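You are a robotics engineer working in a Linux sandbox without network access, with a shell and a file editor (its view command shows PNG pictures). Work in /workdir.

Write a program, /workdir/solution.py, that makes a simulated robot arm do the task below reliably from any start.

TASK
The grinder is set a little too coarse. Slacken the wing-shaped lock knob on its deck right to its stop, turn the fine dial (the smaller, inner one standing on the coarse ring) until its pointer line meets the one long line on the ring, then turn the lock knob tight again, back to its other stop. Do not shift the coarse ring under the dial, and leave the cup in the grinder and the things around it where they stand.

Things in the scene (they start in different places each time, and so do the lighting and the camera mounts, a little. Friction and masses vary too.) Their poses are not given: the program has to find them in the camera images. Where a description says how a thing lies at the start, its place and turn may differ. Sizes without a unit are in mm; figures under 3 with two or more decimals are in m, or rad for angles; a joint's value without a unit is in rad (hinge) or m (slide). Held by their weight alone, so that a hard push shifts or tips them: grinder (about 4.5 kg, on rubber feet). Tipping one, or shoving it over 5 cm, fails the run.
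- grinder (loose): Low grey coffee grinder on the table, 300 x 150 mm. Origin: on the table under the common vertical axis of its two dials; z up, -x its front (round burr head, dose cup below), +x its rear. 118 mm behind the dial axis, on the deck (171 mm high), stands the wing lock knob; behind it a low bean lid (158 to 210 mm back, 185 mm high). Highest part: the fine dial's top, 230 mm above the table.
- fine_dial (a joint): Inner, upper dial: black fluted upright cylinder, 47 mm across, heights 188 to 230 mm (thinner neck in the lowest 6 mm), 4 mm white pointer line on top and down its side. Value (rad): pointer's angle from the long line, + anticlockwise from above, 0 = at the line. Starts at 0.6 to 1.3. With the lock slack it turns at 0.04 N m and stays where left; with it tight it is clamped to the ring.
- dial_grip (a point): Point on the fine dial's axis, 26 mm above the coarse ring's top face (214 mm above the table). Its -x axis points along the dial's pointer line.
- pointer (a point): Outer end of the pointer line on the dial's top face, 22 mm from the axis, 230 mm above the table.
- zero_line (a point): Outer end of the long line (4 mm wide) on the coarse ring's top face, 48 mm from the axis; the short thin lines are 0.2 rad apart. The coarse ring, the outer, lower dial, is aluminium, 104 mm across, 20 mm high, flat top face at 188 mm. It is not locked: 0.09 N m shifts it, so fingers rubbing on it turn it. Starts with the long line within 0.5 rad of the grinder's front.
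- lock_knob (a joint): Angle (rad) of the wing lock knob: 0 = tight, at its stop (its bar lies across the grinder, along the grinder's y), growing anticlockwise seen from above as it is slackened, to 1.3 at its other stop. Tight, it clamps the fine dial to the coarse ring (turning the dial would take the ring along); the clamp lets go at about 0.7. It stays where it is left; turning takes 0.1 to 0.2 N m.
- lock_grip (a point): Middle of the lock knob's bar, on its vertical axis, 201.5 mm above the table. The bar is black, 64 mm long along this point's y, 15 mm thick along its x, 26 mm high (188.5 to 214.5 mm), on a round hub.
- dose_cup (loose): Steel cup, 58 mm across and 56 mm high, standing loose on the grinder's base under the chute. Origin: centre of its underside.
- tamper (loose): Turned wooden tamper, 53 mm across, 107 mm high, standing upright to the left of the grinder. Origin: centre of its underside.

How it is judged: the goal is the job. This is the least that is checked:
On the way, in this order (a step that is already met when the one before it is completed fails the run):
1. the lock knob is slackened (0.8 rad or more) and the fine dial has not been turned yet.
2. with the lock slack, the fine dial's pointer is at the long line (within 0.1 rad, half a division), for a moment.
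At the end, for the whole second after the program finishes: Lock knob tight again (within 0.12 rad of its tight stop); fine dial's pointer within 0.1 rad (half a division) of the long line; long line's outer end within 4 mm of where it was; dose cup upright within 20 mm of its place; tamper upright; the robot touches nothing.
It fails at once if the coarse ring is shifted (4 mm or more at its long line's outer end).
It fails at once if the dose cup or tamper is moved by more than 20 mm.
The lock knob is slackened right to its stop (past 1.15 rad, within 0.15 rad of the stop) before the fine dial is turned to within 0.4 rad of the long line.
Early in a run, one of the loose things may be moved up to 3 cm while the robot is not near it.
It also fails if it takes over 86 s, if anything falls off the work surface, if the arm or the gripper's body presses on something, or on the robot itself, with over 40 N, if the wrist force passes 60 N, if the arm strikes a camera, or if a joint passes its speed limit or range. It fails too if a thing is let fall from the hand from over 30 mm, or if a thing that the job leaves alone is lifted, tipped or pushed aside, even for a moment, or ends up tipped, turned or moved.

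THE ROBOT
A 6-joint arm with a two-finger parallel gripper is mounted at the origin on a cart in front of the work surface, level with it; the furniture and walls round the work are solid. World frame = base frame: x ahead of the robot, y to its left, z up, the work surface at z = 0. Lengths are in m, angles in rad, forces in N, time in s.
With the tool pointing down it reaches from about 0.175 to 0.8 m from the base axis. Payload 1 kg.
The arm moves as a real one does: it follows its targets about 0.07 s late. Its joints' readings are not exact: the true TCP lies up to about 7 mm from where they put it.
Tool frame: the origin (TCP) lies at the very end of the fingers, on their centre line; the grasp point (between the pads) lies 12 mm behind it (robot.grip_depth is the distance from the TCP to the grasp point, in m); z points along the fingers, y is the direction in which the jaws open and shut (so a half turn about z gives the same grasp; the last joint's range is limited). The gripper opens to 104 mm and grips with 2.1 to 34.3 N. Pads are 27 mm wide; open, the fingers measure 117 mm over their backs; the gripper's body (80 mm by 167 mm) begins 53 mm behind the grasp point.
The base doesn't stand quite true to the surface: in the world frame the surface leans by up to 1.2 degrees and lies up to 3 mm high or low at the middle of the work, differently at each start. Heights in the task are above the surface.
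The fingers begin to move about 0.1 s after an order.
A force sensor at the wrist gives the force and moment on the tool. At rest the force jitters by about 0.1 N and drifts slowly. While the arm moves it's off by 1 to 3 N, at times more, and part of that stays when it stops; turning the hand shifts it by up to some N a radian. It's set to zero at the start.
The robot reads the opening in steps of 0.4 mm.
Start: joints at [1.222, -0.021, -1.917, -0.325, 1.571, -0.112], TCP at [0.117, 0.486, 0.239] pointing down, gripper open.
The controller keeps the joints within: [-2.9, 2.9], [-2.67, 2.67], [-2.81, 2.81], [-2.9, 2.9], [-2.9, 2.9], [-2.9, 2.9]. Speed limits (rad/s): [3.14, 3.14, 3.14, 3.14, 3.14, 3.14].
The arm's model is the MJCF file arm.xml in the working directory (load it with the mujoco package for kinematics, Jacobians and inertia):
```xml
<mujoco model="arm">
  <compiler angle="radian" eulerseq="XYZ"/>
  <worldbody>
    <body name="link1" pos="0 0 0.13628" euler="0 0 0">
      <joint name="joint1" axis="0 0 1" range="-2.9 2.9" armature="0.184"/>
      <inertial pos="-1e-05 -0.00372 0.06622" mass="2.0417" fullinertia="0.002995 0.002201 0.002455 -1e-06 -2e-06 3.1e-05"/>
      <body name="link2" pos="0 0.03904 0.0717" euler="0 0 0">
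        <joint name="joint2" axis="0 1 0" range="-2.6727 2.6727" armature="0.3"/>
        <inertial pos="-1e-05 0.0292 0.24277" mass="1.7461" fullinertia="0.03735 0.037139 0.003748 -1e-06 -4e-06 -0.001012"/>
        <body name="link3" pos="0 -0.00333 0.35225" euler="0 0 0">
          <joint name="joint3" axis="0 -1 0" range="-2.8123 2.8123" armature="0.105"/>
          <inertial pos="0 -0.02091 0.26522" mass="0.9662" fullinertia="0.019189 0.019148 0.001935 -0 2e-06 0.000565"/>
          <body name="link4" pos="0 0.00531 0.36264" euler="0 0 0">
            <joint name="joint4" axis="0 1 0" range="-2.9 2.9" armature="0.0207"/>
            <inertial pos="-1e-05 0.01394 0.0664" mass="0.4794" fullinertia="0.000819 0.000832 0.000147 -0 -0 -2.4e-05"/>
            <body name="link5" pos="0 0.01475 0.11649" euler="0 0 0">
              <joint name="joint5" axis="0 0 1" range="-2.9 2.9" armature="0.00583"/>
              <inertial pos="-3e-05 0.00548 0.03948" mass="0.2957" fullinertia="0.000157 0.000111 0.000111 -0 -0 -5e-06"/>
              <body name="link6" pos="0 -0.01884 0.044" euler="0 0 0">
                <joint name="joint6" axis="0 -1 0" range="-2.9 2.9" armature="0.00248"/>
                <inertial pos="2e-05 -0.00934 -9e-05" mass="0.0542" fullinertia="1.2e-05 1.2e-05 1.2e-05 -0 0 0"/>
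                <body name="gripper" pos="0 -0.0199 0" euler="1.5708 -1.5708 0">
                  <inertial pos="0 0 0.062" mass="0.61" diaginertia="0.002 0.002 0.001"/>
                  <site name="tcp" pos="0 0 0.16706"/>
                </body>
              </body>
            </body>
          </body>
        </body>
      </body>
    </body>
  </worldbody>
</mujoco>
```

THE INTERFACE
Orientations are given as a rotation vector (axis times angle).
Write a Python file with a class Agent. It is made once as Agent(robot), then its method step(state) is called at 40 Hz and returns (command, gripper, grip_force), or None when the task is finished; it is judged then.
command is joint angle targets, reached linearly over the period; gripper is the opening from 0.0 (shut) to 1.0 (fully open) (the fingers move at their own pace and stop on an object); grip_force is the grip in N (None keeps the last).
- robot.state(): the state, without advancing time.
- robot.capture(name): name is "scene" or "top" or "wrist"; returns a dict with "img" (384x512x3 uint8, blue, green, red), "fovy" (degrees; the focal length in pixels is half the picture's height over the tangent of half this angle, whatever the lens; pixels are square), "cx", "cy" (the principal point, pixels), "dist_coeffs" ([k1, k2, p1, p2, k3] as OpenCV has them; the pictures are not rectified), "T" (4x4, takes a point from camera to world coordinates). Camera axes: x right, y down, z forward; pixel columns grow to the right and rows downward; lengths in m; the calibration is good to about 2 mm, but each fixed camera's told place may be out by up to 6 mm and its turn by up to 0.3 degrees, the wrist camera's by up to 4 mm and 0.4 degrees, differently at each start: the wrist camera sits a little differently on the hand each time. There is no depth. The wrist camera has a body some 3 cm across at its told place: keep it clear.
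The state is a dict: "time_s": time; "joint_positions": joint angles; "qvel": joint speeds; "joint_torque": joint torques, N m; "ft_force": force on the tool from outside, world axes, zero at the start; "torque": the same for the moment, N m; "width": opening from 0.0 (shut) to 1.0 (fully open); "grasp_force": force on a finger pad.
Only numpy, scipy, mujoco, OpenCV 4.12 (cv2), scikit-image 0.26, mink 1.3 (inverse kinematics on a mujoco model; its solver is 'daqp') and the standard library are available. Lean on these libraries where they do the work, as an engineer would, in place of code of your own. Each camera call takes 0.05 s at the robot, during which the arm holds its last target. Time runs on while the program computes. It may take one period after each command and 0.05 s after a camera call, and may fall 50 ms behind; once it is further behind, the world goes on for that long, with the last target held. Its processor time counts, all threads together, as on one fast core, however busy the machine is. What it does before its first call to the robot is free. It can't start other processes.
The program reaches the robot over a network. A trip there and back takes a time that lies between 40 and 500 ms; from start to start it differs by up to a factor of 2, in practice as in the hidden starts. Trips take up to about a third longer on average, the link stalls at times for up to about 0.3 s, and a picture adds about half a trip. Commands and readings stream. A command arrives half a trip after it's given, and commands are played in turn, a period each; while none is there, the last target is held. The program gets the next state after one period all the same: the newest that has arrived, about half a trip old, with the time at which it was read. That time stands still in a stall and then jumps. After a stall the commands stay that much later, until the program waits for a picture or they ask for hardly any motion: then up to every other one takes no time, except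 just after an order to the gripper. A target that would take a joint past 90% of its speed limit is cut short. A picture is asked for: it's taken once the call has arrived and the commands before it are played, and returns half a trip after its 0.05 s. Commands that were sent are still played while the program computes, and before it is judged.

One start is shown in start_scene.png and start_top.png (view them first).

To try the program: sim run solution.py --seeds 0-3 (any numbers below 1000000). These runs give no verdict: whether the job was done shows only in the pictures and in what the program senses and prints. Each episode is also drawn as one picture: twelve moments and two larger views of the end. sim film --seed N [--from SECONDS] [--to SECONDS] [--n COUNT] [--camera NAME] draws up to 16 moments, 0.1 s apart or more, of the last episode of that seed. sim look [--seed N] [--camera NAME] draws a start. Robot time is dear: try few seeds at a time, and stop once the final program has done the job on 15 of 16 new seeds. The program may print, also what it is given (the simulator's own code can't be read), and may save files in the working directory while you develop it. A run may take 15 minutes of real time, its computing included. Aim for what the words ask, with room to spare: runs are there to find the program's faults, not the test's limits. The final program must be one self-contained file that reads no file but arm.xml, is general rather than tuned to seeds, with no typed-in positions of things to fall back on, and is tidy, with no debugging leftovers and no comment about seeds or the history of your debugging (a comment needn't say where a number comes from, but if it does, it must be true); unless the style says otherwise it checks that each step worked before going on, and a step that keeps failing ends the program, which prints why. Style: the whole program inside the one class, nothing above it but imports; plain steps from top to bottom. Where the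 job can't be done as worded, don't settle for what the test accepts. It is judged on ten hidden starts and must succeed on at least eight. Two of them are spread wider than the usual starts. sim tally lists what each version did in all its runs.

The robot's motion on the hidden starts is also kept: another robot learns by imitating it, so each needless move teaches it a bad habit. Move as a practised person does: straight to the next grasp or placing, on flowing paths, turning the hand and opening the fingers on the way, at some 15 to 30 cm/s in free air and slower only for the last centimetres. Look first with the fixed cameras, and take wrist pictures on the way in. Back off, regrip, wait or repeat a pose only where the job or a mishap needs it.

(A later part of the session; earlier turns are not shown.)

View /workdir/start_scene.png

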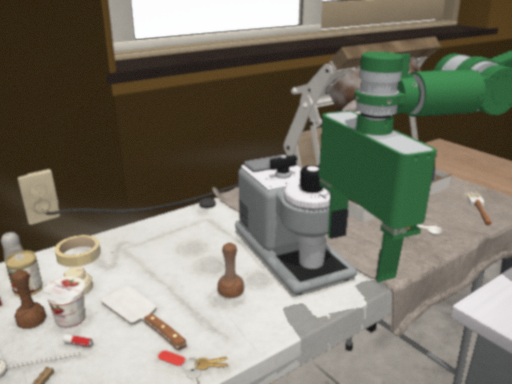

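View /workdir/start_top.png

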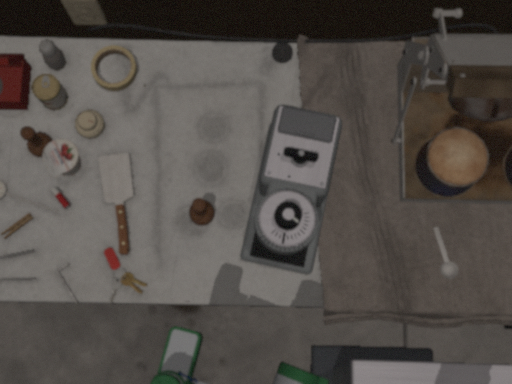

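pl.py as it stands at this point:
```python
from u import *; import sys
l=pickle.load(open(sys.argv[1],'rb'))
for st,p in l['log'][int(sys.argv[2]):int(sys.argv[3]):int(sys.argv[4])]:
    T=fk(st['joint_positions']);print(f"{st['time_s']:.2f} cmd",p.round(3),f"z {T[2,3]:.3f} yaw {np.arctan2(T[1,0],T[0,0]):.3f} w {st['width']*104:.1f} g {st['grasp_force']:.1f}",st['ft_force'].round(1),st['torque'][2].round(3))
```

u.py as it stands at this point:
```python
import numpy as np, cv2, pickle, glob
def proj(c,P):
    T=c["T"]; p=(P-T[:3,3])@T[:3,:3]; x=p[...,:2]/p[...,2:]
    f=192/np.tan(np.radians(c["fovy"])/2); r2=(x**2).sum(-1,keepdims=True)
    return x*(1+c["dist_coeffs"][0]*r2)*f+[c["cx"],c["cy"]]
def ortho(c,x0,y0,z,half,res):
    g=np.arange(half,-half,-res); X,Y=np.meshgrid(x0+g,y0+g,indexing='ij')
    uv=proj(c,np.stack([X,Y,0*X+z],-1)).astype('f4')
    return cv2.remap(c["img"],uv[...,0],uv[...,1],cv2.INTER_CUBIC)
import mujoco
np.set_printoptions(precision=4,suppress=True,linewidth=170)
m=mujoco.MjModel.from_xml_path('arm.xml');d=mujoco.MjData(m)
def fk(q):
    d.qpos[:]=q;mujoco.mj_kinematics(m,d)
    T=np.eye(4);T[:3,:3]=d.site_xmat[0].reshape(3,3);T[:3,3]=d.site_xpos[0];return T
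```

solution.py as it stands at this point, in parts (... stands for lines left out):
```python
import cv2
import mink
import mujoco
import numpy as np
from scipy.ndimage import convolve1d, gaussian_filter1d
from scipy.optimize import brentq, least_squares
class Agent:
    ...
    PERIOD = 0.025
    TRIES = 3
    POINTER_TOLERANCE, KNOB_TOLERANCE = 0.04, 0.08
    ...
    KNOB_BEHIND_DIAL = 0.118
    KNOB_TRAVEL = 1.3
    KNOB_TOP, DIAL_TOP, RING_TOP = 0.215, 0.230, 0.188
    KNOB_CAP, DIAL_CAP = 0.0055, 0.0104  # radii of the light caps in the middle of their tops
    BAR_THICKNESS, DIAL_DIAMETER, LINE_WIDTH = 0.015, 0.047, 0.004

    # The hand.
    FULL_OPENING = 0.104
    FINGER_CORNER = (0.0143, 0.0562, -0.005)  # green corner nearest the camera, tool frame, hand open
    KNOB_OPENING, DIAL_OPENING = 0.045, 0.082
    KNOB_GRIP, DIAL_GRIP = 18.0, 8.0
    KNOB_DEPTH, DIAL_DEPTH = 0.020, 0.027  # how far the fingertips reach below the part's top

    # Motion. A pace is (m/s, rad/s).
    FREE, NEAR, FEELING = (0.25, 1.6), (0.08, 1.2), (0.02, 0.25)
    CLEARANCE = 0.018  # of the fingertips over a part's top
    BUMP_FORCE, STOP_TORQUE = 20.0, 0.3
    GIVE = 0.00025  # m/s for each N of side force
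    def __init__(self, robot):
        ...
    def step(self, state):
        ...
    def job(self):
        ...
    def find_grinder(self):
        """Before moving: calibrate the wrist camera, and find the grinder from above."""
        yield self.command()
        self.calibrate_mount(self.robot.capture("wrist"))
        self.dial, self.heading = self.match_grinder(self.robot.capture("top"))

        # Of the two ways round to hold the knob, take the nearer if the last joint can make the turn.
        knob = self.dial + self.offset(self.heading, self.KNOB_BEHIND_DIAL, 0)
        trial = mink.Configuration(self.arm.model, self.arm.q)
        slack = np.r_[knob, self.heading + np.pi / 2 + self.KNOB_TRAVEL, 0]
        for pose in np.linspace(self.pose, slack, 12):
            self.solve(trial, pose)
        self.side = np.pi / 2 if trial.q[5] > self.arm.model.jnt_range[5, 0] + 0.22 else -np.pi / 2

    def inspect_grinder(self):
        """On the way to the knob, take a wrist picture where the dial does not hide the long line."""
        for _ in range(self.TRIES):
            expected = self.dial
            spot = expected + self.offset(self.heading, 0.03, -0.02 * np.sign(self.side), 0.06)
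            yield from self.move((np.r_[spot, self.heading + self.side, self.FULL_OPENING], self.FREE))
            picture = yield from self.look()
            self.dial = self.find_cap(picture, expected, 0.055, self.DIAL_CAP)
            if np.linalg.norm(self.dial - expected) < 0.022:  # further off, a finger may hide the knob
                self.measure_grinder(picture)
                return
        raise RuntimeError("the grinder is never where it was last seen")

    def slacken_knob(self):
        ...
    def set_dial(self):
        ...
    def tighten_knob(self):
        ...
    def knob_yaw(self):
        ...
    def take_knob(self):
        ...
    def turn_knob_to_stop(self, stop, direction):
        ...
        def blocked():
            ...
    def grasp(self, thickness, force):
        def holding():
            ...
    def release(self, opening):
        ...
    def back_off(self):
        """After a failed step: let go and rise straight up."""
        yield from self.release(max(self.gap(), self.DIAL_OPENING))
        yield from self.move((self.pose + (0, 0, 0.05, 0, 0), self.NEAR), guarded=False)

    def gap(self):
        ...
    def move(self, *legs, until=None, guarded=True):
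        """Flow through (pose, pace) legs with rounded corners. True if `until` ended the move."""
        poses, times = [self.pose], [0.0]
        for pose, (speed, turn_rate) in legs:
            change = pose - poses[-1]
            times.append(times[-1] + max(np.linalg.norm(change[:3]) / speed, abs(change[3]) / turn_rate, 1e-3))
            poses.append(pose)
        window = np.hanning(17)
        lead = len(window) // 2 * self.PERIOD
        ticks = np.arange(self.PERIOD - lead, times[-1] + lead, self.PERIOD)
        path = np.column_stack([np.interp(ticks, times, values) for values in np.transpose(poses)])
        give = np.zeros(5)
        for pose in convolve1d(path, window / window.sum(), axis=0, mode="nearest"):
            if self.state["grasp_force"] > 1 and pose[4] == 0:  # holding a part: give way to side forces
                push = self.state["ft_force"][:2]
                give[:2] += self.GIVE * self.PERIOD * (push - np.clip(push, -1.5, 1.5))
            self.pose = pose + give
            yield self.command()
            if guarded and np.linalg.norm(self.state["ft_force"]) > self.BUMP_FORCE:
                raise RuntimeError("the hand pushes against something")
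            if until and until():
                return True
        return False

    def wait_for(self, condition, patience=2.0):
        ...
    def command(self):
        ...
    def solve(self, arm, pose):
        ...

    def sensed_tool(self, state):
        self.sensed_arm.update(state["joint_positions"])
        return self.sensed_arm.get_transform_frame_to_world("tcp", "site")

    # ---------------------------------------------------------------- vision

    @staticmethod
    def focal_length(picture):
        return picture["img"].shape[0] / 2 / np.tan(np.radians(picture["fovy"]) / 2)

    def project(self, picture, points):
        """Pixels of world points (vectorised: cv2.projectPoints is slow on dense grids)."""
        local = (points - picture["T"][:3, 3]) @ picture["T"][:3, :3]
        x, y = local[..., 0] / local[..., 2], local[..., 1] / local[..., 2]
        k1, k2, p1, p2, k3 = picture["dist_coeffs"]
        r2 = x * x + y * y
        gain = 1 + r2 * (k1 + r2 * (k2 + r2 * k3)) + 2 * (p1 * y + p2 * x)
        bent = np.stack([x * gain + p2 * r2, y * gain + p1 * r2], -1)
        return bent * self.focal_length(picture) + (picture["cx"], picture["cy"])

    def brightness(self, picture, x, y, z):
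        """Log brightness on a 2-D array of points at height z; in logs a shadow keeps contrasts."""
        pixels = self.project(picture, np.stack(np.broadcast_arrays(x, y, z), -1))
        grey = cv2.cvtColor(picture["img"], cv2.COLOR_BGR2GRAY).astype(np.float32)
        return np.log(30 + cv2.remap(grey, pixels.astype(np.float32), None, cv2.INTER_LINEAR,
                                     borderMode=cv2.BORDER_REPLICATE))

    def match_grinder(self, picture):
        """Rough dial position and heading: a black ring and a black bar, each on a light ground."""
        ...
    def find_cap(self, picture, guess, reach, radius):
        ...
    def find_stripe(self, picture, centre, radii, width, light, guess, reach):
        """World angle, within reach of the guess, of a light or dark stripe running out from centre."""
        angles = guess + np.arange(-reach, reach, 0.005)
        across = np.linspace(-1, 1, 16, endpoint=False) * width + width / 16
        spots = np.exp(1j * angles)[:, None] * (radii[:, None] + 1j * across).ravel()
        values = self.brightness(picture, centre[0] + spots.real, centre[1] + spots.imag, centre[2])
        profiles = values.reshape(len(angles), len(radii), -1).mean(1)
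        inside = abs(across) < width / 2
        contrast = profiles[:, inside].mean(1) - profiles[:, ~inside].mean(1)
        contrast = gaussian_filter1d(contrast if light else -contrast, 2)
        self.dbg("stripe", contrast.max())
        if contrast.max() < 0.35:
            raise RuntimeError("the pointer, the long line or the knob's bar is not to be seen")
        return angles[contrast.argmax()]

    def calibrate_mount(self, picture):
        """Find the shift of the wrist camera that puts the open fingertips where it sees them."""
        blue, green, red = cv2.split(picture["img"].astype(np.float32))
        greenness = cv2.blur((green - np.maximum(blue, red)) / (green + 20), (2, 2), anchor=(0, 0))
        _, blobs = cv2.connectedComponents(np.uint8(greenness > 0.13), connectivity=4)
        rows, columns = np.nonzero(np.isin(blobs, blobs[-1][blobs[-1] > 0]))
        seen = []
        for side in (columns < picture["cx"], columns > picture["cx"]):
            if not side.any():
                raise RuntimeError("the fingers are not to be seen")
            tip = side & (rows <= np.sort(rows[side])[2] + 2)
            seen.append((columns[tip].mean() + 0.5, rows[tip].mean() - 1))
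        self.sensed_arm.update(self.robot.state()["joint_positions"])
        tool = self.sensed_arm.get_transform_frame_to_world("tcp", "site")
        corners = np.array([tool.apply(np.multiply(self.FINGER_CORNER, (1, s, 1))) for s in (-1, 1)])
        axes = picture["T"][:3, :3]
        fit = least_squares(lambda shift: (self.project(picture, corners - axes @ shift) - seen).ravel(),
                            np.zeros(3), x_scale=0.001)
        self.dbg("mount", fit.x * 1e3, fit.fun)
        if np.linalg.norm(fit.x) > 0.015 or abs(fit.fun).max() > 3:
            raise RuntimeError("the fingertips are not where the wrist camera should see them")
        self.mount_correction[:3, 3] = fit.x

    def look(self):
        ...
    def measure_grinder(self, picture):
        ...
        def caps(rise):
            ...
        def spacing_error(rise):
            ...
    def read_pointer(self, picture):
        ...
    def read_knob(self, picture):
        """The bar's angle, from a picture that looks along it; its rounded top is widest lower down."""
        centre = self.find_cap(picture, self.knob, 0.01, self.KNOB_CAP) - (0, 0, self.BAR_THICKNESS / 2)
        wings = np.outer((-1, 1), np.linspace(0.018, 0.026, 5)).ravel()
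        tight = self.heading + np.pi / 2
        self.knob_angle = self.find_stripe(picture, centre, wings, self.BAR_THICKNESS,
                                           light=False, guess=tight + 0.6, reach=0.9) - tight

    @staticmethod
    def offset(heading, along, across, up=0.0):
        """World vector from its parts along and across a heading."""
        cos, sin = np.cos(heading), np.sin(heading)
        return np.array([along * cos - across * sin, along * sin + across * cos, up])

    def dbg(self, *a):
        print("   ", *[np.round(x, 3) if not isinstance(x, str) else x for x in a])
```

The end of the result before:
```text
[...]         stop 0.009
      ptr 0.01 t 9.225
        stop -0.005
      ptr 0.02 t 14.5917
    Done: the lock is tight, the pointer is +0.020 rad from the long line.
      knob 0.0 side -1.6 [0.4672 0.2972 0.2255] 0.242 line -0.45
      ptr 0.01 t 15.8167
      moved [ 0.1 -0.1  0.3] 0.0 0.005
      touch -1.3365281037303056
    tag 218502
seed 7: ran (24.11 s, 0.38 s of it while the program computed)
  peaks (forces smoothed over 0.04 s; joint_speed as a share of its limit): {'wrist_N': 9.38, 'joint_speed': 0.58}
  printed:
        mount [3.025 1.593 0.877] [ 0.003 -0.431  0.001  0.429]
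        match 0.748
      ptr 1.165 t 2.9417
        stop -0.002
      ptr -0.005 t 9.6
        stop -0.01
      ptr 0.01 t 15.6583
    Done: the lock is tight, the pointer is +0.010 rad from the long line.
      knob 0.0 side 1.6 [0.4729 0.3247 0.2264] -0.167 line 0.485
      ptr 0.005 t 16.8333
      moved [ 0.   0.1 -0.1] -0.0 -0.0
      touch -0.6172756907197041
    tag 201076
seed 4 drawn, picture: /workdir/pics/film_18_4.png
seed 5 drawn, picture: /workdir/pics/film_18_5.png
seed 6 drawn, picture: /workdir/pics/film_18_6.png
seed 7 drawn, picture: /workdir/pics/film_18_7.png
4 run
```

```bash
cd /workdir; for t in 232253 218502; do python pl.py d/r_$t.pkl 130 560 5 | awk '$0!~/g 0.0/'; echo; done; python pl.py d/r_190346.pkl 760 860 4
```

View /workdir/pics/film_18_7.png

```text
4.92 cmd [0.527 0.261 0.192 1.588 0.   ] z 0.192 yaw 1.585 w 15.3 g 17.9 [3.4 2.2 0.1] -0.042
5.03 cmd [0.527 0.261 0.192 1.622 0.   ] z 0.192 yaw 1.586 w 15.3 g 17.9 [ 3.   2.2 -0.4] -0.076
5.16 cmd [0.528 0.261 0.192 1.738 0.   ] z 0.192 yaw 1.586 w 15.3 g 17.9 [ 3.9  2.3 -0.4] -0.091
5.29 cmd [0.528 0.261 0.192 1.887 0.   ] z 0.192 yaw 1.592 w 15.3 g 17.9 [4.5 2.5 0.4] -0.104
5.41 cmd [0.528 0.261 0.192 2.037 0.   ] z 0.192 yaw 1.643 w 15.3 g 17.9 [ 4.5  2.6 -0.3] -0.119
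5.54 cmd [0.528 0.261 0.192 2.187 0.   ] z 0.192 yaw 1.778 w 15.3 g 17.9 [ 4.5  2.2 -1.1] -0.135
5.67 cmd [0.528 0.261 0.192 2.337 0.   ] z 0.192 yaw 1.926 w 15.3 g 17.9 [5.  2.  0.6] -0.139
5.79 cmd [0.528 0.261 0.192 2.487 0.   ] z 0.192 yaw 2.076 w 15.3 g 17.9 [4.3 2.2 1.2] -0.149
5.91 cmd [0.528 0.261 0.192 2.637 0.   ] z 0.192 yaw 2.216 w 15.3 g 17.9 [3.3 1.9 0.4] -0.142
6.03 cmd [0.528 0.261 0.192 2.772 0.   ] z 0.192 yaw 2.356 w 15.3 g 17.9 [3.6 1.5 0.9] -0.139
6.16 cmd [0.528 0.261 0.192 2.847 0.   ] z 0.192 yaw 2.516 w 15.3 g 17.9 [3.2 1.3 0.2] -0.147
6.28 cmd [0.528 0.261 0.192 2.881 0.   ] z 0.192 yaw 2.665 w 14.9 g 17.9 [1.7 1.2 1.3] -0.154
6.42 cmd [0.528 0.261 0.192 2.912 0.   ] z 0.192 yaw 2.794 w 14.9 g 17.9 [3.2 1.1 1.4] -0.14
6.54 cmd [0.528 0.261 0.192 2.938 0.   ] z 0.192 yaw 2.855 w 14.9 g 17.9 [2.8 1.4 1.8] -0.145
6.66 cmd [0.528 0.261 0.192 2.946 0.082] z 0.192 yaw 2.885 w 14.9 g 18.0 [1.4 0.5 2.2] -0.366
6.78 cmd [0.528 0.261 0.192 2.946 0.082] z 0.192 yaw 2.914 w 15.7 g 18.6 [0.1 1.1 2.5] -0.644
6.91 cmd [0.528 0.261 0.192 2.946 0.082] z 0.192 yaw 2.938 w 16.0 g 19.0 [-0.  1.  3.] -0.7
7.04 cmd [0.528 0.261 0.192 2.946 0.082] z 0.192 yaw 2.952 w 17.2 g 0.2 [0.6 0.8 1.5] 0.002
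8.54 cmd [0.41  0.259 0.2   2.882 0.   ] z 0.200 yaw 2.887 w 47.0 g 8.0 [ 7.7  6.2 -4.9] -0.006
8.66 cmd [0.41  0.26  0.2   2.833 0.   ] z 0.200 yaw 2.887 w 47.0 g 8.0 [ 7.8  6.  -5. ] -0.004
8.79 cmd [0.41  0.26  0.2   2.705 0.   ] z 0.200 yaw 2.887 w 47.0 g 8.0 [ 7.8  5.9 -5.2] -0.003
8.90 cmd [0.41  0.26  0.2   2.555 0.   ] z 0.200 yaw 2.877 w 47.0 g 8.0 [ 8.   6.3 -4.4] 0.038
9.04 cmd [0.41  0.26  0.2   2.405 0.   ] z 0.200 yaw 2.782 w 47.0 g 8.0 [ 6.5  5.3 -3.1] 0.067
9.16 cmd [0.41  0.26  0.2   2.255 0.   ] z 0.200 yaw 2.650 w 47.0 g 8.0 [ 6.1  5.2 -2.2] 0.061
9.28 cmd [0.411 0.26  0.2   2.105 0.   ] z 0.200 yaw 2.501 w 47.0 g 8.1 [ 5.5  3.9 -2.4] 0.064
9.39 cmd [0.411 0.26  0.2   1.955 0.   ] z 0.200 yaw 2.371 w 47.0 g 8.1 [ 4.   4.  -0.5] 0.074
9.53 cmd [0.411 0.26  0.2   1.805 0.   ] z 0.200 yaw 2.201 w 47.0 g 8.1 [2.8 3.  0.5] 0.053
9.67 cmd [0.411 0.26  0.2   1.682 0.   ] z 0.200 yaw 2.041 w 47.0 g 8.1 [2.6 2.8 0.8] 0.043
9.78 cmd [0.411 0.26  0.2   1.637 0.   ] z 0.200 yaw 1.901 w 47.0 g 8.1 [2.  1.8 1.1] 0.041
9.89 cmd [0.411 0.26  0.2   1.635 0.   ] z 0.200 yaw 1.774 w 47.0 g 8.1 [0.6 1.4 1.1] 0.055
10.32 cmd [0.411 0.26  0.2   1.635 0.082] z 0.200 yaw 1.637 w 47.0 g 8.1 [-2.9  0.6  2.9] 0.038
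10.45 cmd [0.411 0.26  0.2   1.635 0.082] z 0.200 yaw 1.633 w 48.1 g 0.4 [-1.2  2.2  0.2] 0.009
12.82 cmd [0.527 0.261 0.192 2.879 0.   ] z 0.192 yaw 2.881 w 14.9 g 18.0 [-2.4 -0.3  2.8] -0.067
12.94 cmd [0.527 0.261 0.192 2.812 0.   ] z 0.192 yaw 2.881 w 14.9 g 18.0 [-3.5 -0.5  3. ] -0.028
13.07 cmd [0.527 0.261 0.192 2.675 0.   ] z 0.192 yaw 2.879 w 14.9 g 18.0 [-3.7  0.   3.1] 0.079
13.19 cmd [0.527 0.261 0.192 2.525 0.   ] z 0.192 yaw 2.818 w 14.9 g 18.0 [-3.8  0.6  3.3] 0.13
13.31 cmd [0.527 0.261 0.192 2.375 0.   ] z 0.192 yaw 2.697 w 14.9 g 18.0 [-3.1  1.8  3.6] 0.143
13.45 cmd [0.527 0.261 0.192 2.225 0.   ] z 0.192 yaw 2.528 w 14.9 g 18.0 [-0.6  2.2  2.6] 0.117
13.56 cmd [0.527 0.261 0.192 2.075 0.   ] z 0.192 yaw 2.398 w 15.3 g 18.1 [0.3 2.8 0.9] 0.137
13.70 cmd [0.527 0.261 0.192 1.925 0.   ] z 0.192 yaw 2.228 w 15.3 g 18.1 [ 1.5  3.7 -0.3] 0.138
13.82 cmd [0.527 0.261 0.192 1.777 0.   ] z 0.192 yaw 2.078 w 15.3 g 18.1 [ 3.9  3.1 -1.2] 0.142
13.94 cmd [0.527 0.261 0.192 1.663 0.   ] z 0.192 yaw 1.938 w 15.3 g 18.1 [ 4.   3.2 -1.6] 0.138
14.07 cmd [0.527 0.262 0.192 1.611 0.   ] z 0.192 yaw 1.781 w 15.3 g 18.0 [ 5.8  4.8 -1.6] 0.15
14.19 cmd [0.527 0.262 0.192 1.58  0.   ] z 0.192 yaw 1.675 w 15.3 g 18.0 [ 5.1  3.9 -0.6] 0.12
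14.32 cmd [0.527 0.262 0.192 1.549 0.   ] z 0.192 yaw 1.615 w 15.3 g 18.0 [ 4.3  3.3 -0.4] 0.117
14.45 cmd [0.528 0.262 0.192 1.53  0.   ] z 0.192 yaw 1.583 w 15.3 g 18.0 [4.7 2.8 0.8] 0.136
14.57 cmd [0.528 0.262 0.192 1.528 0.045] z 0.192 yaw 1.556 w 15.3 g 18.2 [3.6 3.  1. ] 0.557
14.70 cmd [0.528 0.262 0.192 1.528 0.045] z 0.192 yaw 1.536 w 15.7 g 18.6 [3.1 3.5 0.4] 0.647

4.97 cmd [ 0.582  0.325  0.19  -1.328  0.   ] z 0.191 yaw -1.327 w 15.3 g 18.0 [-7.1 -4.   5.9] 0.024
5.10 cmd [ 0.582  0.325  0.19  -1.294  0.   ] z 0.191 yaw -1.327 w 15.3 g 18.0 [-7.1 -3.7  5.8] 0.039
5.23 cmd [ 0.581  0.325  0.19  -1.178  0.   ] z 0.191 yaw -1.323 w 15.3 g 18.0 [-7.1 -3.9  5.5] -0.109
5.35 cmd [ 0.581  0.325  0.19  -1.029  0.   ] z 0.191 yaw -1.262 w 15.3 g 18.0 [-6.2 -3.6  5.5] -0.11
5.47 cmd [ 0.581  0.325  0.19  -0.879  0.   ] z 0.190 yaw -1.132 w 15.3 g 18.0 [-5.5 -4.4  6.5] -0.127
5.60 cmd [ 0.581  0.325  0.19  -0.729  0.   ] z 0.191 yaw -0.983 w 14.9 g 18.0 [-6.9 -4.1  6.6] -0.154
5.72 cmd [ 0.581  0.325  0.19  -0.579  0.   ] z 0.191 yaw -0.833 w 14.9 g 18.0 [-7.  -3.7  6.8] -0.138
5.85 cmd [ 0.581  0.325  0.19  -0.429  0.   ] z 0.190 yaw -0.683 w 14.9 g 18.0 [-7.3 -4.6  6.1] -0.149
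5.96 cmd [ 0.58   0.325  0.19  -0.279  0.   ] z 0.190 yaw -0.553 w 14.9 g 18.0 [-6.9 -3.9  6.8] -0.161
6.10 cmd [ 0.58   0.325  0.19  -0.144  0.   ] z 0.190 yaw -0.384 w 14.9 g 18.0 [-7.5 -4.2  6.6] -0.144
6.21 cmd [ 0.58   0.325  0.19  -0.069  0.   ] z 0.190 yaw -0.255 w 14.9 g 18.0 [-7.2 -3.7  7.7] -0.126
6.35 cmd [ 0.58   0.325  0.19  -0.035  0.   ] z 0.190 yaw -0.120 w 14.9 g 18.0 [-6.2 -3.3  6.1] -0.146
6.46 cmd [ 0.58   0.325  0.19  -0.004  0.   ] z 0.190 yaw -0.068 w 14.9 g 18.0 [-5.4 -3.8  5.4] -0.122
6.60 cmd [0.58  0.324 0.19  0.022 0.   ] z 0.190 yaw -0.030 w 14.9 g 18.0 [-4.5 -3.2  5.1] -0.131
6.72 cmd [0.58  0.324 0.19  0.025 0.082] z 0.190 yaw -0.005 w 15.3 g 18.4 [-4.4 -1.4  4.8] -0.606
6.85 cmd [0.58  0.324 0.19  0.025 0.082] z 0.190 yaw 0.014 w 15.7 g 18.8 [-4.3 -1.1  4.6] -0.721
8.22 cmd [ 0.467  0.297  0.198 -0.032  0.   ] z 0.198 yaw -0.029 w 46.6 g 8.0 [-2.  -2.1  1. ] 0.011
8.35 cmd [ 0.467  0.297  0.198 -0.081  0.   ] z 0.198 yaw -0.029 w 46.6 g 8.0 [-2. -2.  1.] -0.002
8.47 cmd [ 0.467  0.297  0.198 -0.209  0.   ] z 0.198 yaw -0.046 w 46.6 g 8.0 [-2.4 -1.5  1.3] 0.065
8.59 cmd [ 0.467  0.297  0.198 -0.359  0.   ] z 0.198 yaw -0.127 w 46.6 g 8.0 [-2.7 -2.4  1.5] 0.088
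8.72 cmd [ 0.467  0.297  0.198 -0.509  0.   ] z 0.198 yaw -0.277 w 46.6 g 8.0 [-2.7 -2.5  2.2] 0.091
8.83 cmd [ 0.467  0.297  0.198 -0.655  0.   ] z 0.198 yaw -0.407 w 46.6 g 8.0 [-2.3 -2.4  2.1] 0.082
8.96 cmd [ 0.467  0.297  0.198 -0.75   0.   ] z 0.198 yaw -0.556 w 46.6 g 8.0 [-3.1 -2.3  1.9] 0.091
9.10 cmd [ 0.467  0.297  0.198 -0.769  0.   ] z 0.198 yaw -0.704 w 46.6 g 8.1 [-3.2 -2.7  2.4] 0.061
9.22 cmd [ 0.467  0.297  0.198 -0.769  0.082] z 0.198 yaw -0.760 w 46.6 g 8.1 [-2.9 -3.3  2.6] 0.054
9.57 cmd [ 0.467  0.297  0.198 -0.769  0.082] z 0.198 yaw -0.770 w 46.6 g 8.1 [-2.8 -4.9  2.7] 0.088
11.68 cmd [ 0.582  0.325  0.19  -0.03   0.   ] z 0.191 yaw -0.029 w 14.9 g 18.0 [-6.  -3.5  4.7] 0.105
11.81 cmd [ 0.582  0.325  0.19  -0.064  0.   ] z 0.191 yaw -0.029 w 14.9 g 18.0 [-5.3 -3.5  4.9] 0.063
11.94 cmd [ 0.581  0.325  0.19  -0.18   0.   ] z 0.191 yaw -0.029 w 14.9 g 18.0 [-5.3 -3.7  4.6] 0.07
12.06 cmd [ 0.581  0.325  0.19  -0.329  0.   ] z 0.191 yaw -0.054 w 14.9 g 18.0 [-6.  -4.   5.2] 0.121
12.19 cmd [ 0.581  0.325  0.19  -0.479  0.   ] z 0.191 yaw -0.162 w 14.9 g 18.0 [-5.1 -3.4  5.5] 0.133
12.22 cmd [ 0.581  0.325  0.19  -0.629  0.   ] z 0.191 yaw -0.199 w 14.9 g 18.0 [-4.7 -3.2  5.8] 0.138
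12.42 cmd [ 0.581  0.325  0.19  -0.779  0.   ] z 0.191 yaw -0.427 w 14.9 g 18.1 [-3.8 -2.6  5. ] 0.118
12.56 cmd [ 0.581  0.325  0.19  -0.929  0.   ] z 0.191 yaw -0.568 w 14.9 g 18.1 [-3.6 -2.5  5.2] 0.124
12.68 cmd [ 0.581  0.325  0.19  -1.079  0.   ] z 0.191 yaw -0.707 w 14.9 g 18.1 [-3.7 -2.6  5.6] 0.144
12.81 cmd [ 0.581  0.325  0.19  -1.214  0.   ] z 0.191 yaw -0.867 w 14.9 g 18.1 [-4.1 -2.6  5.1] 0.162
12.94 cmd [ 0.581  0.325  0.19  -1.289  0.   ] z 0.191 yaw -1.027 w 14.9 g 18.1 [-3.2 -2.9  5.6] 0.148
13.06 cmd [ 0.581  0.325  0.19  -1.323  0.   ] z 0.191 yaw -1.161 w 15.3 g 18.2 [-2.7 -3.3  3.9] 0.155
13.18 cmd [ 0.581  0.325  0.19  -1.354  0.   ] z 0.191 yaw -1.262 w 15.3 g 18.2 [-3.1 -2.4  5. ] 0.153
13.32 cmd [ 0.581  0.325  0.19  -1.38   0.   ] z 0.191 yaw -1.311 w 15.3 g 18.2 [-2.9 -3.1  4.4] 0.145
13.43 cmd [ 0.581  0.325  0.19  -1.387  0.045] z 0.191 yaw -1.339 w 15.3 g 18.2 [-3.1 -2.6  4.4] 0.449
13.57 cmd [ 0.581  0.325  0.19  -1.387  0.045] z 0.191 yaw -1.369 w 15.7 g 18.9 [-1.8 -3.   4.3] 0.718
13.68 cmd [ 0.581  0.325  0.19  -1.387  0.045] z 0.191 yaw -1.384 w 16.0 g 19.0 [-0.5 -2.6  3.8] 0.697

20.85 cmd [ 0.614  0.261  0.209 -1.289  0.002] z 0.210 yaw -1.289 w 1.9 g 0.0 [ 0.6 -0.9  0.5] -0.028
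20.98 cmd [ 0.614  0.261  0.208 -1.289  0.002] z 0.209 yaw -1.289 w 1.9 g 0.0 [ 0.2 -0.8  0.4] -0.034
21.07 cmd [ 0.614  0.261  0.208 -1.289  0.002] z 0.209 yaw -1.289 w 1.9 g 0.0 [ 0.6 -1.1  0.1] -0.032
21.18 cmd [ 0.614  0.261  0.207 -1.289  0.002] z 0.208 yaw -1.289 w 1.9 g 0.0 [ 0.9 -1.   0.9] -0.065
21.27 cmd [ 0.614  0.261  0.207 -1.289  0.002] z 0.208 yaw -1.289 w 1.9 g 0.0 [ 0.8 -1.   0.9] -0.052
21.37 cmd [ 0.614  0.261  0.206 -1.289  0.002] z 0.207 yaw -1.289 w 1.9 g 0.0 [ 0.9 -0.3  0.7] -0.036
21.48 cmd [ 0.614  0.261  0.206 -1.289  0.002] z 0.207 yaw -1.289 w 1.9 g 0.0 [ 1.  -0.7  0.4] -0.027
21.57 cmd [ 0.614  0.261  0.205 -1.289  0.002] z 0.206 yaw -1.288 w 1.9 g 0.3 [ 0.1 -0.7  1.2] -0.01
21.68 cmd [ 0.614  0.261  0.205 -1.289  0.002] z 0.206 yaw -1.288 w 1.9 g 0.9 [-0.8 -1.   2.2] -0.023
21.77 cmd [ 0.614  0.261  0.205 -1.289  0.002] z 0.206 yaw -1.288 w 1.9 g 1.6 [-2.2 -1.7  3.6] -0.016
21.87 cmd [ 0.614  0.261  0.206 -1.289  0.002] z 0.206 yaw -1.288 w 1.9 g 2.5 [-3.4 -2.   4.7] 0.007
21.97 cmd [ 0.614  0.261  0.211 -1.289  0.002] z 0.206 yaw -1.288 w 1.9 g 2.5 [-3.2 -2.3  5.2] -0.002
22.07 cmd [ 0.614  0.261  0.219 -1.289  0.002] z 0.206 yaw -1.289 w 1.9 g 1.6 [ 0.  -0.9  3.3] -0.025
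22.17 cmd [ 0.614  0.261  0.227 -1.289  0.002] z 0.207 yaw -1.292 w 1.9 g 0.0 [ 0.8 -0.3 -0.9] -0.033
22.25 cmd [ 0.614  0.261  0.234 -1.289  0.002] z 0.212 yaw -1.291 w 1.9 g 0.0 [ 0.8 -0.3  0.8] -0.039
22.38 cmd [ 0.614  0.261  0.239 -1.289  0.002] z 0.224 yaw -1.290 w 1.9 g 0.0 [0.2 0.1 0.7] -0.029
22.46 cmd [ 0.614  0.261  0.24  -1.289  0.002] z 0.232 yaw -1.290 w 1.9 g 0.0 [ 0.6 -0.6  0.3] -0.026
```

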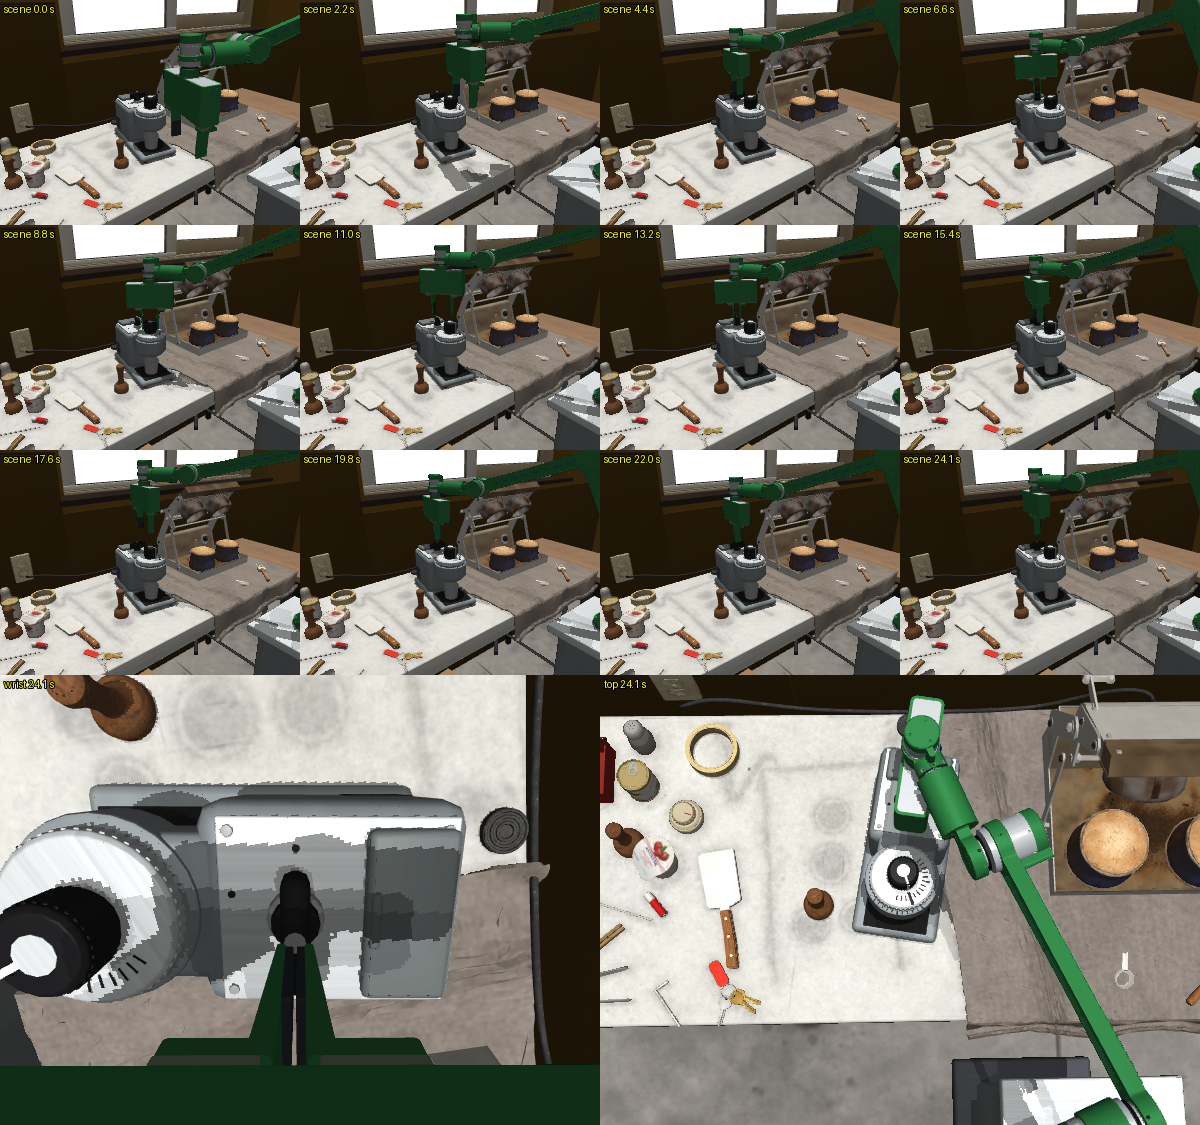

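```bash
cd /workdir; python - <<'E'
s=open('solution.py').read()
def rep(a,b):
    global s
    assert s.count(a)==1,a
    s=s.replace(a,b)
s=s[:s.index('\n    def dbg')]
s=''.join(l for l in s.splitlines(True) if 'self.dbg(' not in l)
rep('''        yield self.command()
        self.calibrate_mount''','''        self.calibrate_mount''')
rep('''0.22 else -np.pi / 2
''','''0.22 else -np.pi / 2
        yield self.command()
''')
rep('''np.sign(self.side), 0.06)
''','''np.sign(self.side), 0.06)
            spot[2] = max(spot[2], self.pose[2])  # after backing off, a new view and new shadows
''')
rep('''        yield from self.move((self.pose + (0, 0, 0.05, 0, 0), self.NEAR), guarded=False)''','''        rise = max(0.015, self.dial[2] + self.CLEARANCE - self.pose[2])
        yield from self.move((self.pose + (0, 0, rise, 0, 0), self.NEAR), guarded=False)''')
rep("(0.0143, 0.0562, -0.005)  # green corner nearest the camera, tool frame, hand open","(0.0143, 0.0562, -0.0045)  # open finger's green tip as the camera sees it, tool frame")
open('solution.py','w').write(s)
E
cat > off3.py <<'E'
from u import *; import solution
class R:
    def state(s): return s.st
r=R(); rng=np.random.default_rng(0)
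for f in sorted(glob.glob('d/r_*')):
  l=pickle.load(open(f,'rb')); print(f)
  for g,o,n in [(1,0,0),(.55,0,2),(1.5,0,2),(.8,25,3)]:
    P=[{**p[1],'img':np.clip(p[1]['img']*float(g)+o+rng.normal(0,n,(384,512,3)),0,255).astype('u1')} for p in l['pics']]
    a=solution.Agent(r); r.st=l['pics'][0][2]
    try:
        a.calibrate_mount(P[0]); a.dial,a.heading=a.match_grinder(P[1]); C=[{**p,'T':p['T']@a.mount_correction} for p in P]
        a.dial=a.find_cap(C[2],a.dial,.055,a.DIAL_CAP); a.measure_grinder(C[2]); out=[*a.knob,a.line,a.pointer-a.line]
        for i in (3,4): a.read_pointer(C[i]); out.append(a.pointer-a.line)
        a.read_knob(C[4]); print(g,o,np.array(out+[a.knob_angle]))
    except RuntimeError as e: print(g,o,e)
E
python off3.py
cat solution.py > dev2.py; cat >> dev2.py <<'E'

Base=Agent
class Agent(Base):
    n=0
    def match_grinder(s,p):
        d,h=super().match_grinder(p); a=p['T'][0,3]*1e4
        return d+.032*np.array([np.cos(a),np.sin(a),0]),h+.06
    def grasp(s,t,f):
        s.n+=1
        yield from super().grasp(t,f)
        if s.n in (2,4): raise RuntimeError("injected")
E
sim run dev2.py --seeds 8-9
```

```text
d/r_185780.pkl
1 0 [ 0.4887  0.3604  0.2103  3.4266  1.055   0.02    0.015  -0.005 ]
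0.55 0 [ 0.4887  0.3602  0.2104  3.4214  1.06    0.025   0.02   -0.005 ]
1.5 0 [ 0.4886  0.3604  0.2104  3.4265  1.055   0.02    0.015  -0.005 ]
0.8 25 [ 0.4887  0.3603  0.2103  3.4267  1.055   0.02    0.015  -0.005 ]
d/r_190346.pkl
1 0 [ 0.6142  0.2614  0.2092  3.2987  0.965   0.005  -0.      0.005 ]
0.55 0 [ 0.6143  0.2615  0.209   3.2985  0.965   0.005  -0.      0.005 ]
1.5 0 [ 0.6143  0.2614  0.2092  3.3028  0.96    0.005  -0.005   0.005 ]
0.8 25 [ 0.6142  0.2613  0.2089  3.2989  0.965   0.01   -0.      0.005 ]
d/r_194306.pkl
1 0 [0.623  0.1941 0.2089 3.7745 1.095  0.005  0.01   0.    ]
0.55 0 [0.6229 0.194  0.2092 3.7748 1.095  0.005  0.01   0.    ]
1.5 0 [ 0.623   0.194   0.2091  3.7791  1.09   -0.      0.005   0.    ]
0.8 25 [0.623  0.194  0.2091 3.7747 1.095  0.005  0.01   0.    ]
d/r_201076.pkl
1 0 [ 0.5892  0.3051  0.2109  3.4596  1.165  -0.005   0.01    0.    ]
0.55 0 [ 0.5892  0.3051  0.2105  3.4592  1.165  -0.005   0.01    0.    ]
1.5 0 [ 0.5892  0.3051  0.2109  3.4596  1.17   -0.005   0.005   0.    ]
0.8 25 [ 0.5894  0.3052  0.2106  3.4594  1.17   -0.005   0.01    0.    ]
d/r_218502.pkl
1 0 [0.5818 0.3255 0.21   2.9333 0.74   0.01   0.02   0.    ]
0.55 0 [0.5818 0.3255 0.21   2.9335 0.74   0.01   0.02   0.    ]
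1.5 0 [0.5818 0.3255 0.21   2.9335 0.74   0.01   0.02   0.    ]
0.8 25 [0.5819 0.3253 0.2095 2.9332 0.74   0.01   0.02   0.    ]
d/r_232253.pkl
1 0 [ 0.5274  0.2612  0.2113  3.6229  1.25    0.015   0.01   -0.01  ]
0.55 0 the fingertips are not where the wrist camera should see them
1.5 0 [ 0.5273  0.2612  0.2114  3.6225  1.25    0.015   0.01   -0.005 ]
0.8 25 the fingertips are not where the wrist camera should see them
seed 8: ran (27.31 s, 0.32 s of it while the program computed)
  peaks (forces smoothed over 0.04 s; joint_speed as a share of its limit): {'wrist_N': 10.61, 'joint_speed': 0.56}
  printed:
    set_dial, try 1: injected
    tighten_knob, try 1: injected
    Done: the lock is tight, the pointer is +0.005 rad from the long line.
seed 9: ran (26.72 s, 0.3 s of it while the program computed)
  peaks (forces smoothed over 0.04 s; joint_speed as a share of its limit): {'wrist_N': 12.16, 'joint_speed': 0.55}
  printed:
    set_dial, try 1: injected
    tighten_knob, try 1: injected
    Done: the lock is tight, the pointer is +0.010 rad from the long line.
seed 8 drawn, picture: /workdir/pics/film_20_8.png
seed 9 drawn, picture: /workdir/pics/film_20_9.png
2 run
```

```bash
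cd /workdir; python -c "
from u import *
I=[]
for f in sorted(glob.glob('d/p_*')):
  im=pickle.load(open(f,'rb'))['wrist']['img'];b,g,r=cv2.split(im.astype('f4'));G=cv2.blur((g-np.maximum(b,r))/(g+20),(2,2))
  print(f,im[300:315,55:70].mean((0,1)),G[300:315,55:70].mean(),G[300:315,55:70].std(),'pad',im[280:300,98:112].mean((0,1)),G[280:300,98:112].std(),'bg',np.percentile(G[200:235,90:400],[50,99.9]))
  I.append(np.vstack([im[220:320,60:440],cv2.cvtColor(np.clip(G*600,0,255).astype('u1'),8)[220:320,60:440]]))
cv2.imwrite('a.png',np.vstack([np.hstack(I[:4]),np.hstack(I[4:])]))"
```

View /workdir/a.png

```text
d/p_185780.pkl [26.9822 51.6844 18.3733] 0.34644267 0.0172881 pad [22.0821 20.7821 19.7964] 0.027943484 bg [-0.0413  0.0044]
d/p_190346.pkl [18.6222 38.2356 12.1956] 0.33690944 0.02000265 pad [18.4071 16.9107 16.3643] 0.038759883 bg [-0.0165  0.3698]
d/p_194306.pkl [42.3556 73.6133 33.2267] 0.32517776 0.14338389 pad [18.2929 16.2286 15.1107] 0.046202775 bg [-0.0489  0.0034]
d/p_201076.pkl [17.0089 35.     10.0844] 0.32832974 0.024495563 pad [13.1607 11.9179 11.0214] 0.048055217 bg [-0.0451  0.0012]
d/p_213915.pkl [39.5689 60.0222 33.4622] 0.26121095 0.14706072 pad [20.8821 18.1    16.9393] 0.050212756 bg [-0.0315  0.0115]
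d/p_218502.pkl [21.6978 45.1244 12.9511] 0.35695022 0.040654406 pad [13.9107 12.9536 12.0321] 0.041859325 bg [-0.0351  0.011 ]
d/p_232253.pkl [21.6356 41.6178 14.24  ] 0.32496527 0.021614626 pad [20.9107 19.6536 18.6929] 0.028318364 bg [-0.0262  0.2075]
d/p_237021.pkl [23.9644 48.1289 16.1778] 0.35641405 0.01705552 pad [18.9643 17.85   17.5857] 0.031286247 bg [-0.0761  0.004 ]
```

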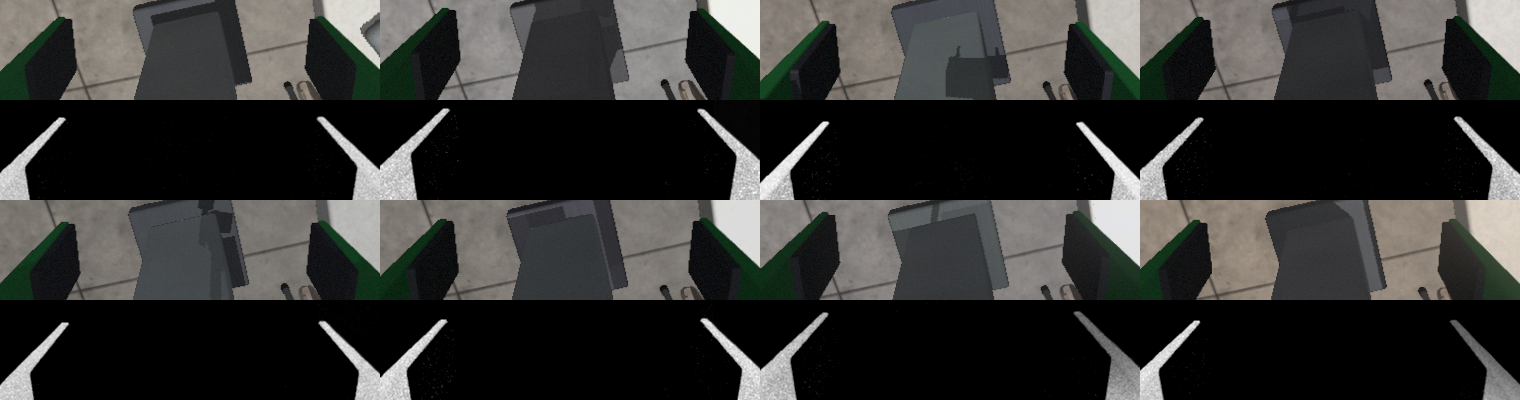

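```bash
cd /workdir; python - <<'E'
s=open('solution.py').read()
a=s.index('    def calibrate_mount'); b=s.index('        axes = picture["T"][:3, :3]')
s=s[:a]+'''    @staticmethod
    def find_fingertip(picture, guess):
        """Pixel of the top of the green finger near the guess. The threshold is local, for glare."""
        left, top = np.round(guess).astype(int) - (40, 30)
        blue, green, red = cv2.split(np.float32(picture["img"][top:top + 70, left:left + 80]))
        greenness = cv2.GaussianBlur((green - np.maximum(blue, red)) / (green + 20), (0, 0), 0.8)
        _, blobs = cv2.connectedComponents(np.uint8(greenness > np.percentile(greenness, (50, 98)).mean()))
        rows, columns = np.nonzero(blobs == 1 + np.bincount(blobs.ravel())[1:].argmax())
        tip = rows <= rows[2] + 2
        return left + columns[tip].mean(), top + rows[tip].mean() - 1.5

    def calibrate_mount(self, picture):
        """Find the shift of the wrist camera that puts the open fingertips where it sees them."""
        tool = self.sensed_tool(self.robot.state())
        corners = np.array([tool.apply(np.multiply(self.FINGER_CORNER, (1, s, 1))) for s in (-1, 1)])
        seen = [self.find_fingertip(picture, guess) for guess in self.project(picture, corners)]
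'''+s[b:]
s=s.replace("contrast.max() < 0.35","contrast.max() < 0.3")
open('solution.py','w').write(s)
E
python off3.py; sim run solution.py --seeds 100-107
```

```text
d/r_185780.pkl
1 0 [ 0.4886  0.3603  0.2103  3.4264  1.055   0.02    0.015  -0.005 ]
0.55 0 [ 0.4887  0.3602  0.2104  3.4215  1.06    0.025   0.02   -0.005 ]
1.5 0 [ 0.4886  0.3603  0.2102  3.4217  1.06    0.025   0.015  -0.005 ]
0.8 25 [ 0.4887  0.3604  0.2102  3.4217  1.06    0.025   0.02   -0.005 ]
d/r_190346.pkl
1 0 [ 0.6143  0.2614  0.2089  3.2986  0.965   0.005  -0.      0.005 ]
0.55 0 [ 0.6143  0.2614  0.2088  3.2985  0.965   0.005  -0.      0.005 ]
1.5 0 [ 0.6143  0.2614  0.2087  3.3031  0.96    0.005  -0.005   0.005 ]
0.8 25 [ 0.6141  0.2613  0.2093  3.2985  0.97    0.005  -0.      0.005 ]
d/r_194306.pkl
1 0 [0.623  0.1939 0.2088 3.7744 1.095  0.005  0.01   0.    ]
0.55 0 [0.6229 0.194  0.2088 3.7745 1.095  0.005  0.01   0.    ]
1.5 0 [0.623  0.1939 0.2088 3.7792 1.09   0.005  0.005  0.    ]
0.8 25 [0.6229 0.1939 0.2088 3.7745 1.095  0.01   0.01   0.    ]
d/r_201076.pkl
1 0 [ 0.5893  0.305   0.2107  3.4595  1.17   -0.005   0.01    0.    ]
0.55 0 [ 0.5893  0.305   0.2107  3.4594  1.165  -0.005   0.01    0.    ]
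1.5 0 [ 0.5893  0.305   0.2107  3.4597  1.165  -0.005   0.005   0.    ]
0.8 25 [ 0.5892  0.3051  0.2105  3.4593  1.165  -0.005   0.01    0.    ]
d/r_218502.pkl
1 0 [0.5818 0.3254 0.2096 2.9382 0.735  0.005  0.015  0.    ]
0.55 0 [0.5818 0.3254 0.2097 2.9335 0.74   0.01   0.02   0.    ]
1.5 0 [0.5818 0.3254 0.2096 2.9334 0.74   0.01   0.02   0.    ]
0.8 25 [0.5819 0.3255 0.2095 2.9379 0.735  0.005  0.015  0.    ]
d/r_232253.pkl
1 0 [ 0.5275  0.2613  0.2115  3.6227  1.25    0.015   0.01   -0.005 ]
0.55 0 [ 0.5274  0.2612  0.2114  3.6226  1.25    0.015   0.01   -0.005 ]
1.5 0 [ 0.5275  0.2613  0.2116  3.6224  1.25    0.015   0.01   -0.005 ]
0.8 25 [ 0.5275  0.2612  0.2114  3.6227  1.25    0.015   0.01   -0.01  ]
seed 100: ran (16.02 s, 0.32 s of it while the program computed)
  peaks (forces smoothed over 0.04 s; joint_speed as a share of its limit): {'wrist_N': 8.34, 'joint_speed': 0.54}
  printed:
    Done: the lock is tight, the pointer is +0.010 rad from the long line.
seed 101: ran (16.15 s, 0.34 s of it while the program computed)
  peaks (forces smoothed over 0.04 s; joint_speed as a share of its limit): {'wrist_N': 5.82, 'joint_speed': 0.49}
  printed:
    Done: the lock is tight, the pointer is +0.010 rad from the long line.
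seed 102: ran (17.88 s, 0.33 s of it while the program computed)
  peaks (forces smoothed over 0.04 s; joint_speed as a share of its limit): {'wrist_N': 9.85, 'joint_speed': 0.53}
  printed:
    Done: the lock is tight, the pointer is -0.005 rad from the long line.
seed 103: ran (15.76 s, 0.33 s of it while the program computed)
  peaks (forces smoothed over 0.04 s; joint_speed as a share of its limit): {'wrist_N': 6.03, 'joint_speed': 0.43}
  printed:
    Done: the lock is tight, the pointer is +0.010 rad from the long line.
seed 104: ran (15.81 s, 0.32 s of it while the program computed)
  peaks (forces smoothed over 0.04 s; joint_speed as a share of its limit): {'wrist_N': 4.68, 'joint_speed': 0.56}
  printed:
    Done: the lock is tight, the pointer is +0.010 rad from the long line.
seed 105: ran (16.32 s, 0.3 s of it while the program computed)
  peaks (forces smoothed over 0.04 s; joint_speed as a share of its limit): {'wrist_N': 8.86, 'joint_speed': 0.54}
  printed:
    Done: the lock is tight, the pointer is -0.005 rad from the long line.
seed 106: ran (17.12 s, 0.32 s of it while the program computed)
  peaks (forces smoothed over 0.04 s; joint_speed as a share of its limit): {'wrist_N': 11.7, 'joint_speed': 0.56}
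  printed:
    Done: the lock is tight, the pointer is -0.005 rad from the long line.
seed 107: ran (16.08 s, 0.32 s of it while the program computed)
  peaks (forces smoothed over 0.04 s; joint_speed as a share of its limit): {'wrist_N': 8.86, 'joint_speed': 0.54}
  printed:
    Done: the lock is tight, the pointer is +0.005 rad from the long line.
seed 100 drawn, picture: /workdir/pics/film_28_100.png
seed 101 drawn, picture: /workdir/pics/film_28_101.png
seed 102 drawn, picture: /workdir/pics/film_28_102.png
seed 103 drawn, picture: /workdir/pics/film_28_103.png
seed 104 drawn, picture: /workdir/pics/film_28_104.png
seed 105 drawn, picture: /workdir/pics/film_28_105.png
seed 106 drawn, picture: /workdir/pics/film_28_106.png
seed 107 drawn, picture: /workdir/pics/film_28_107.png
8 run
```

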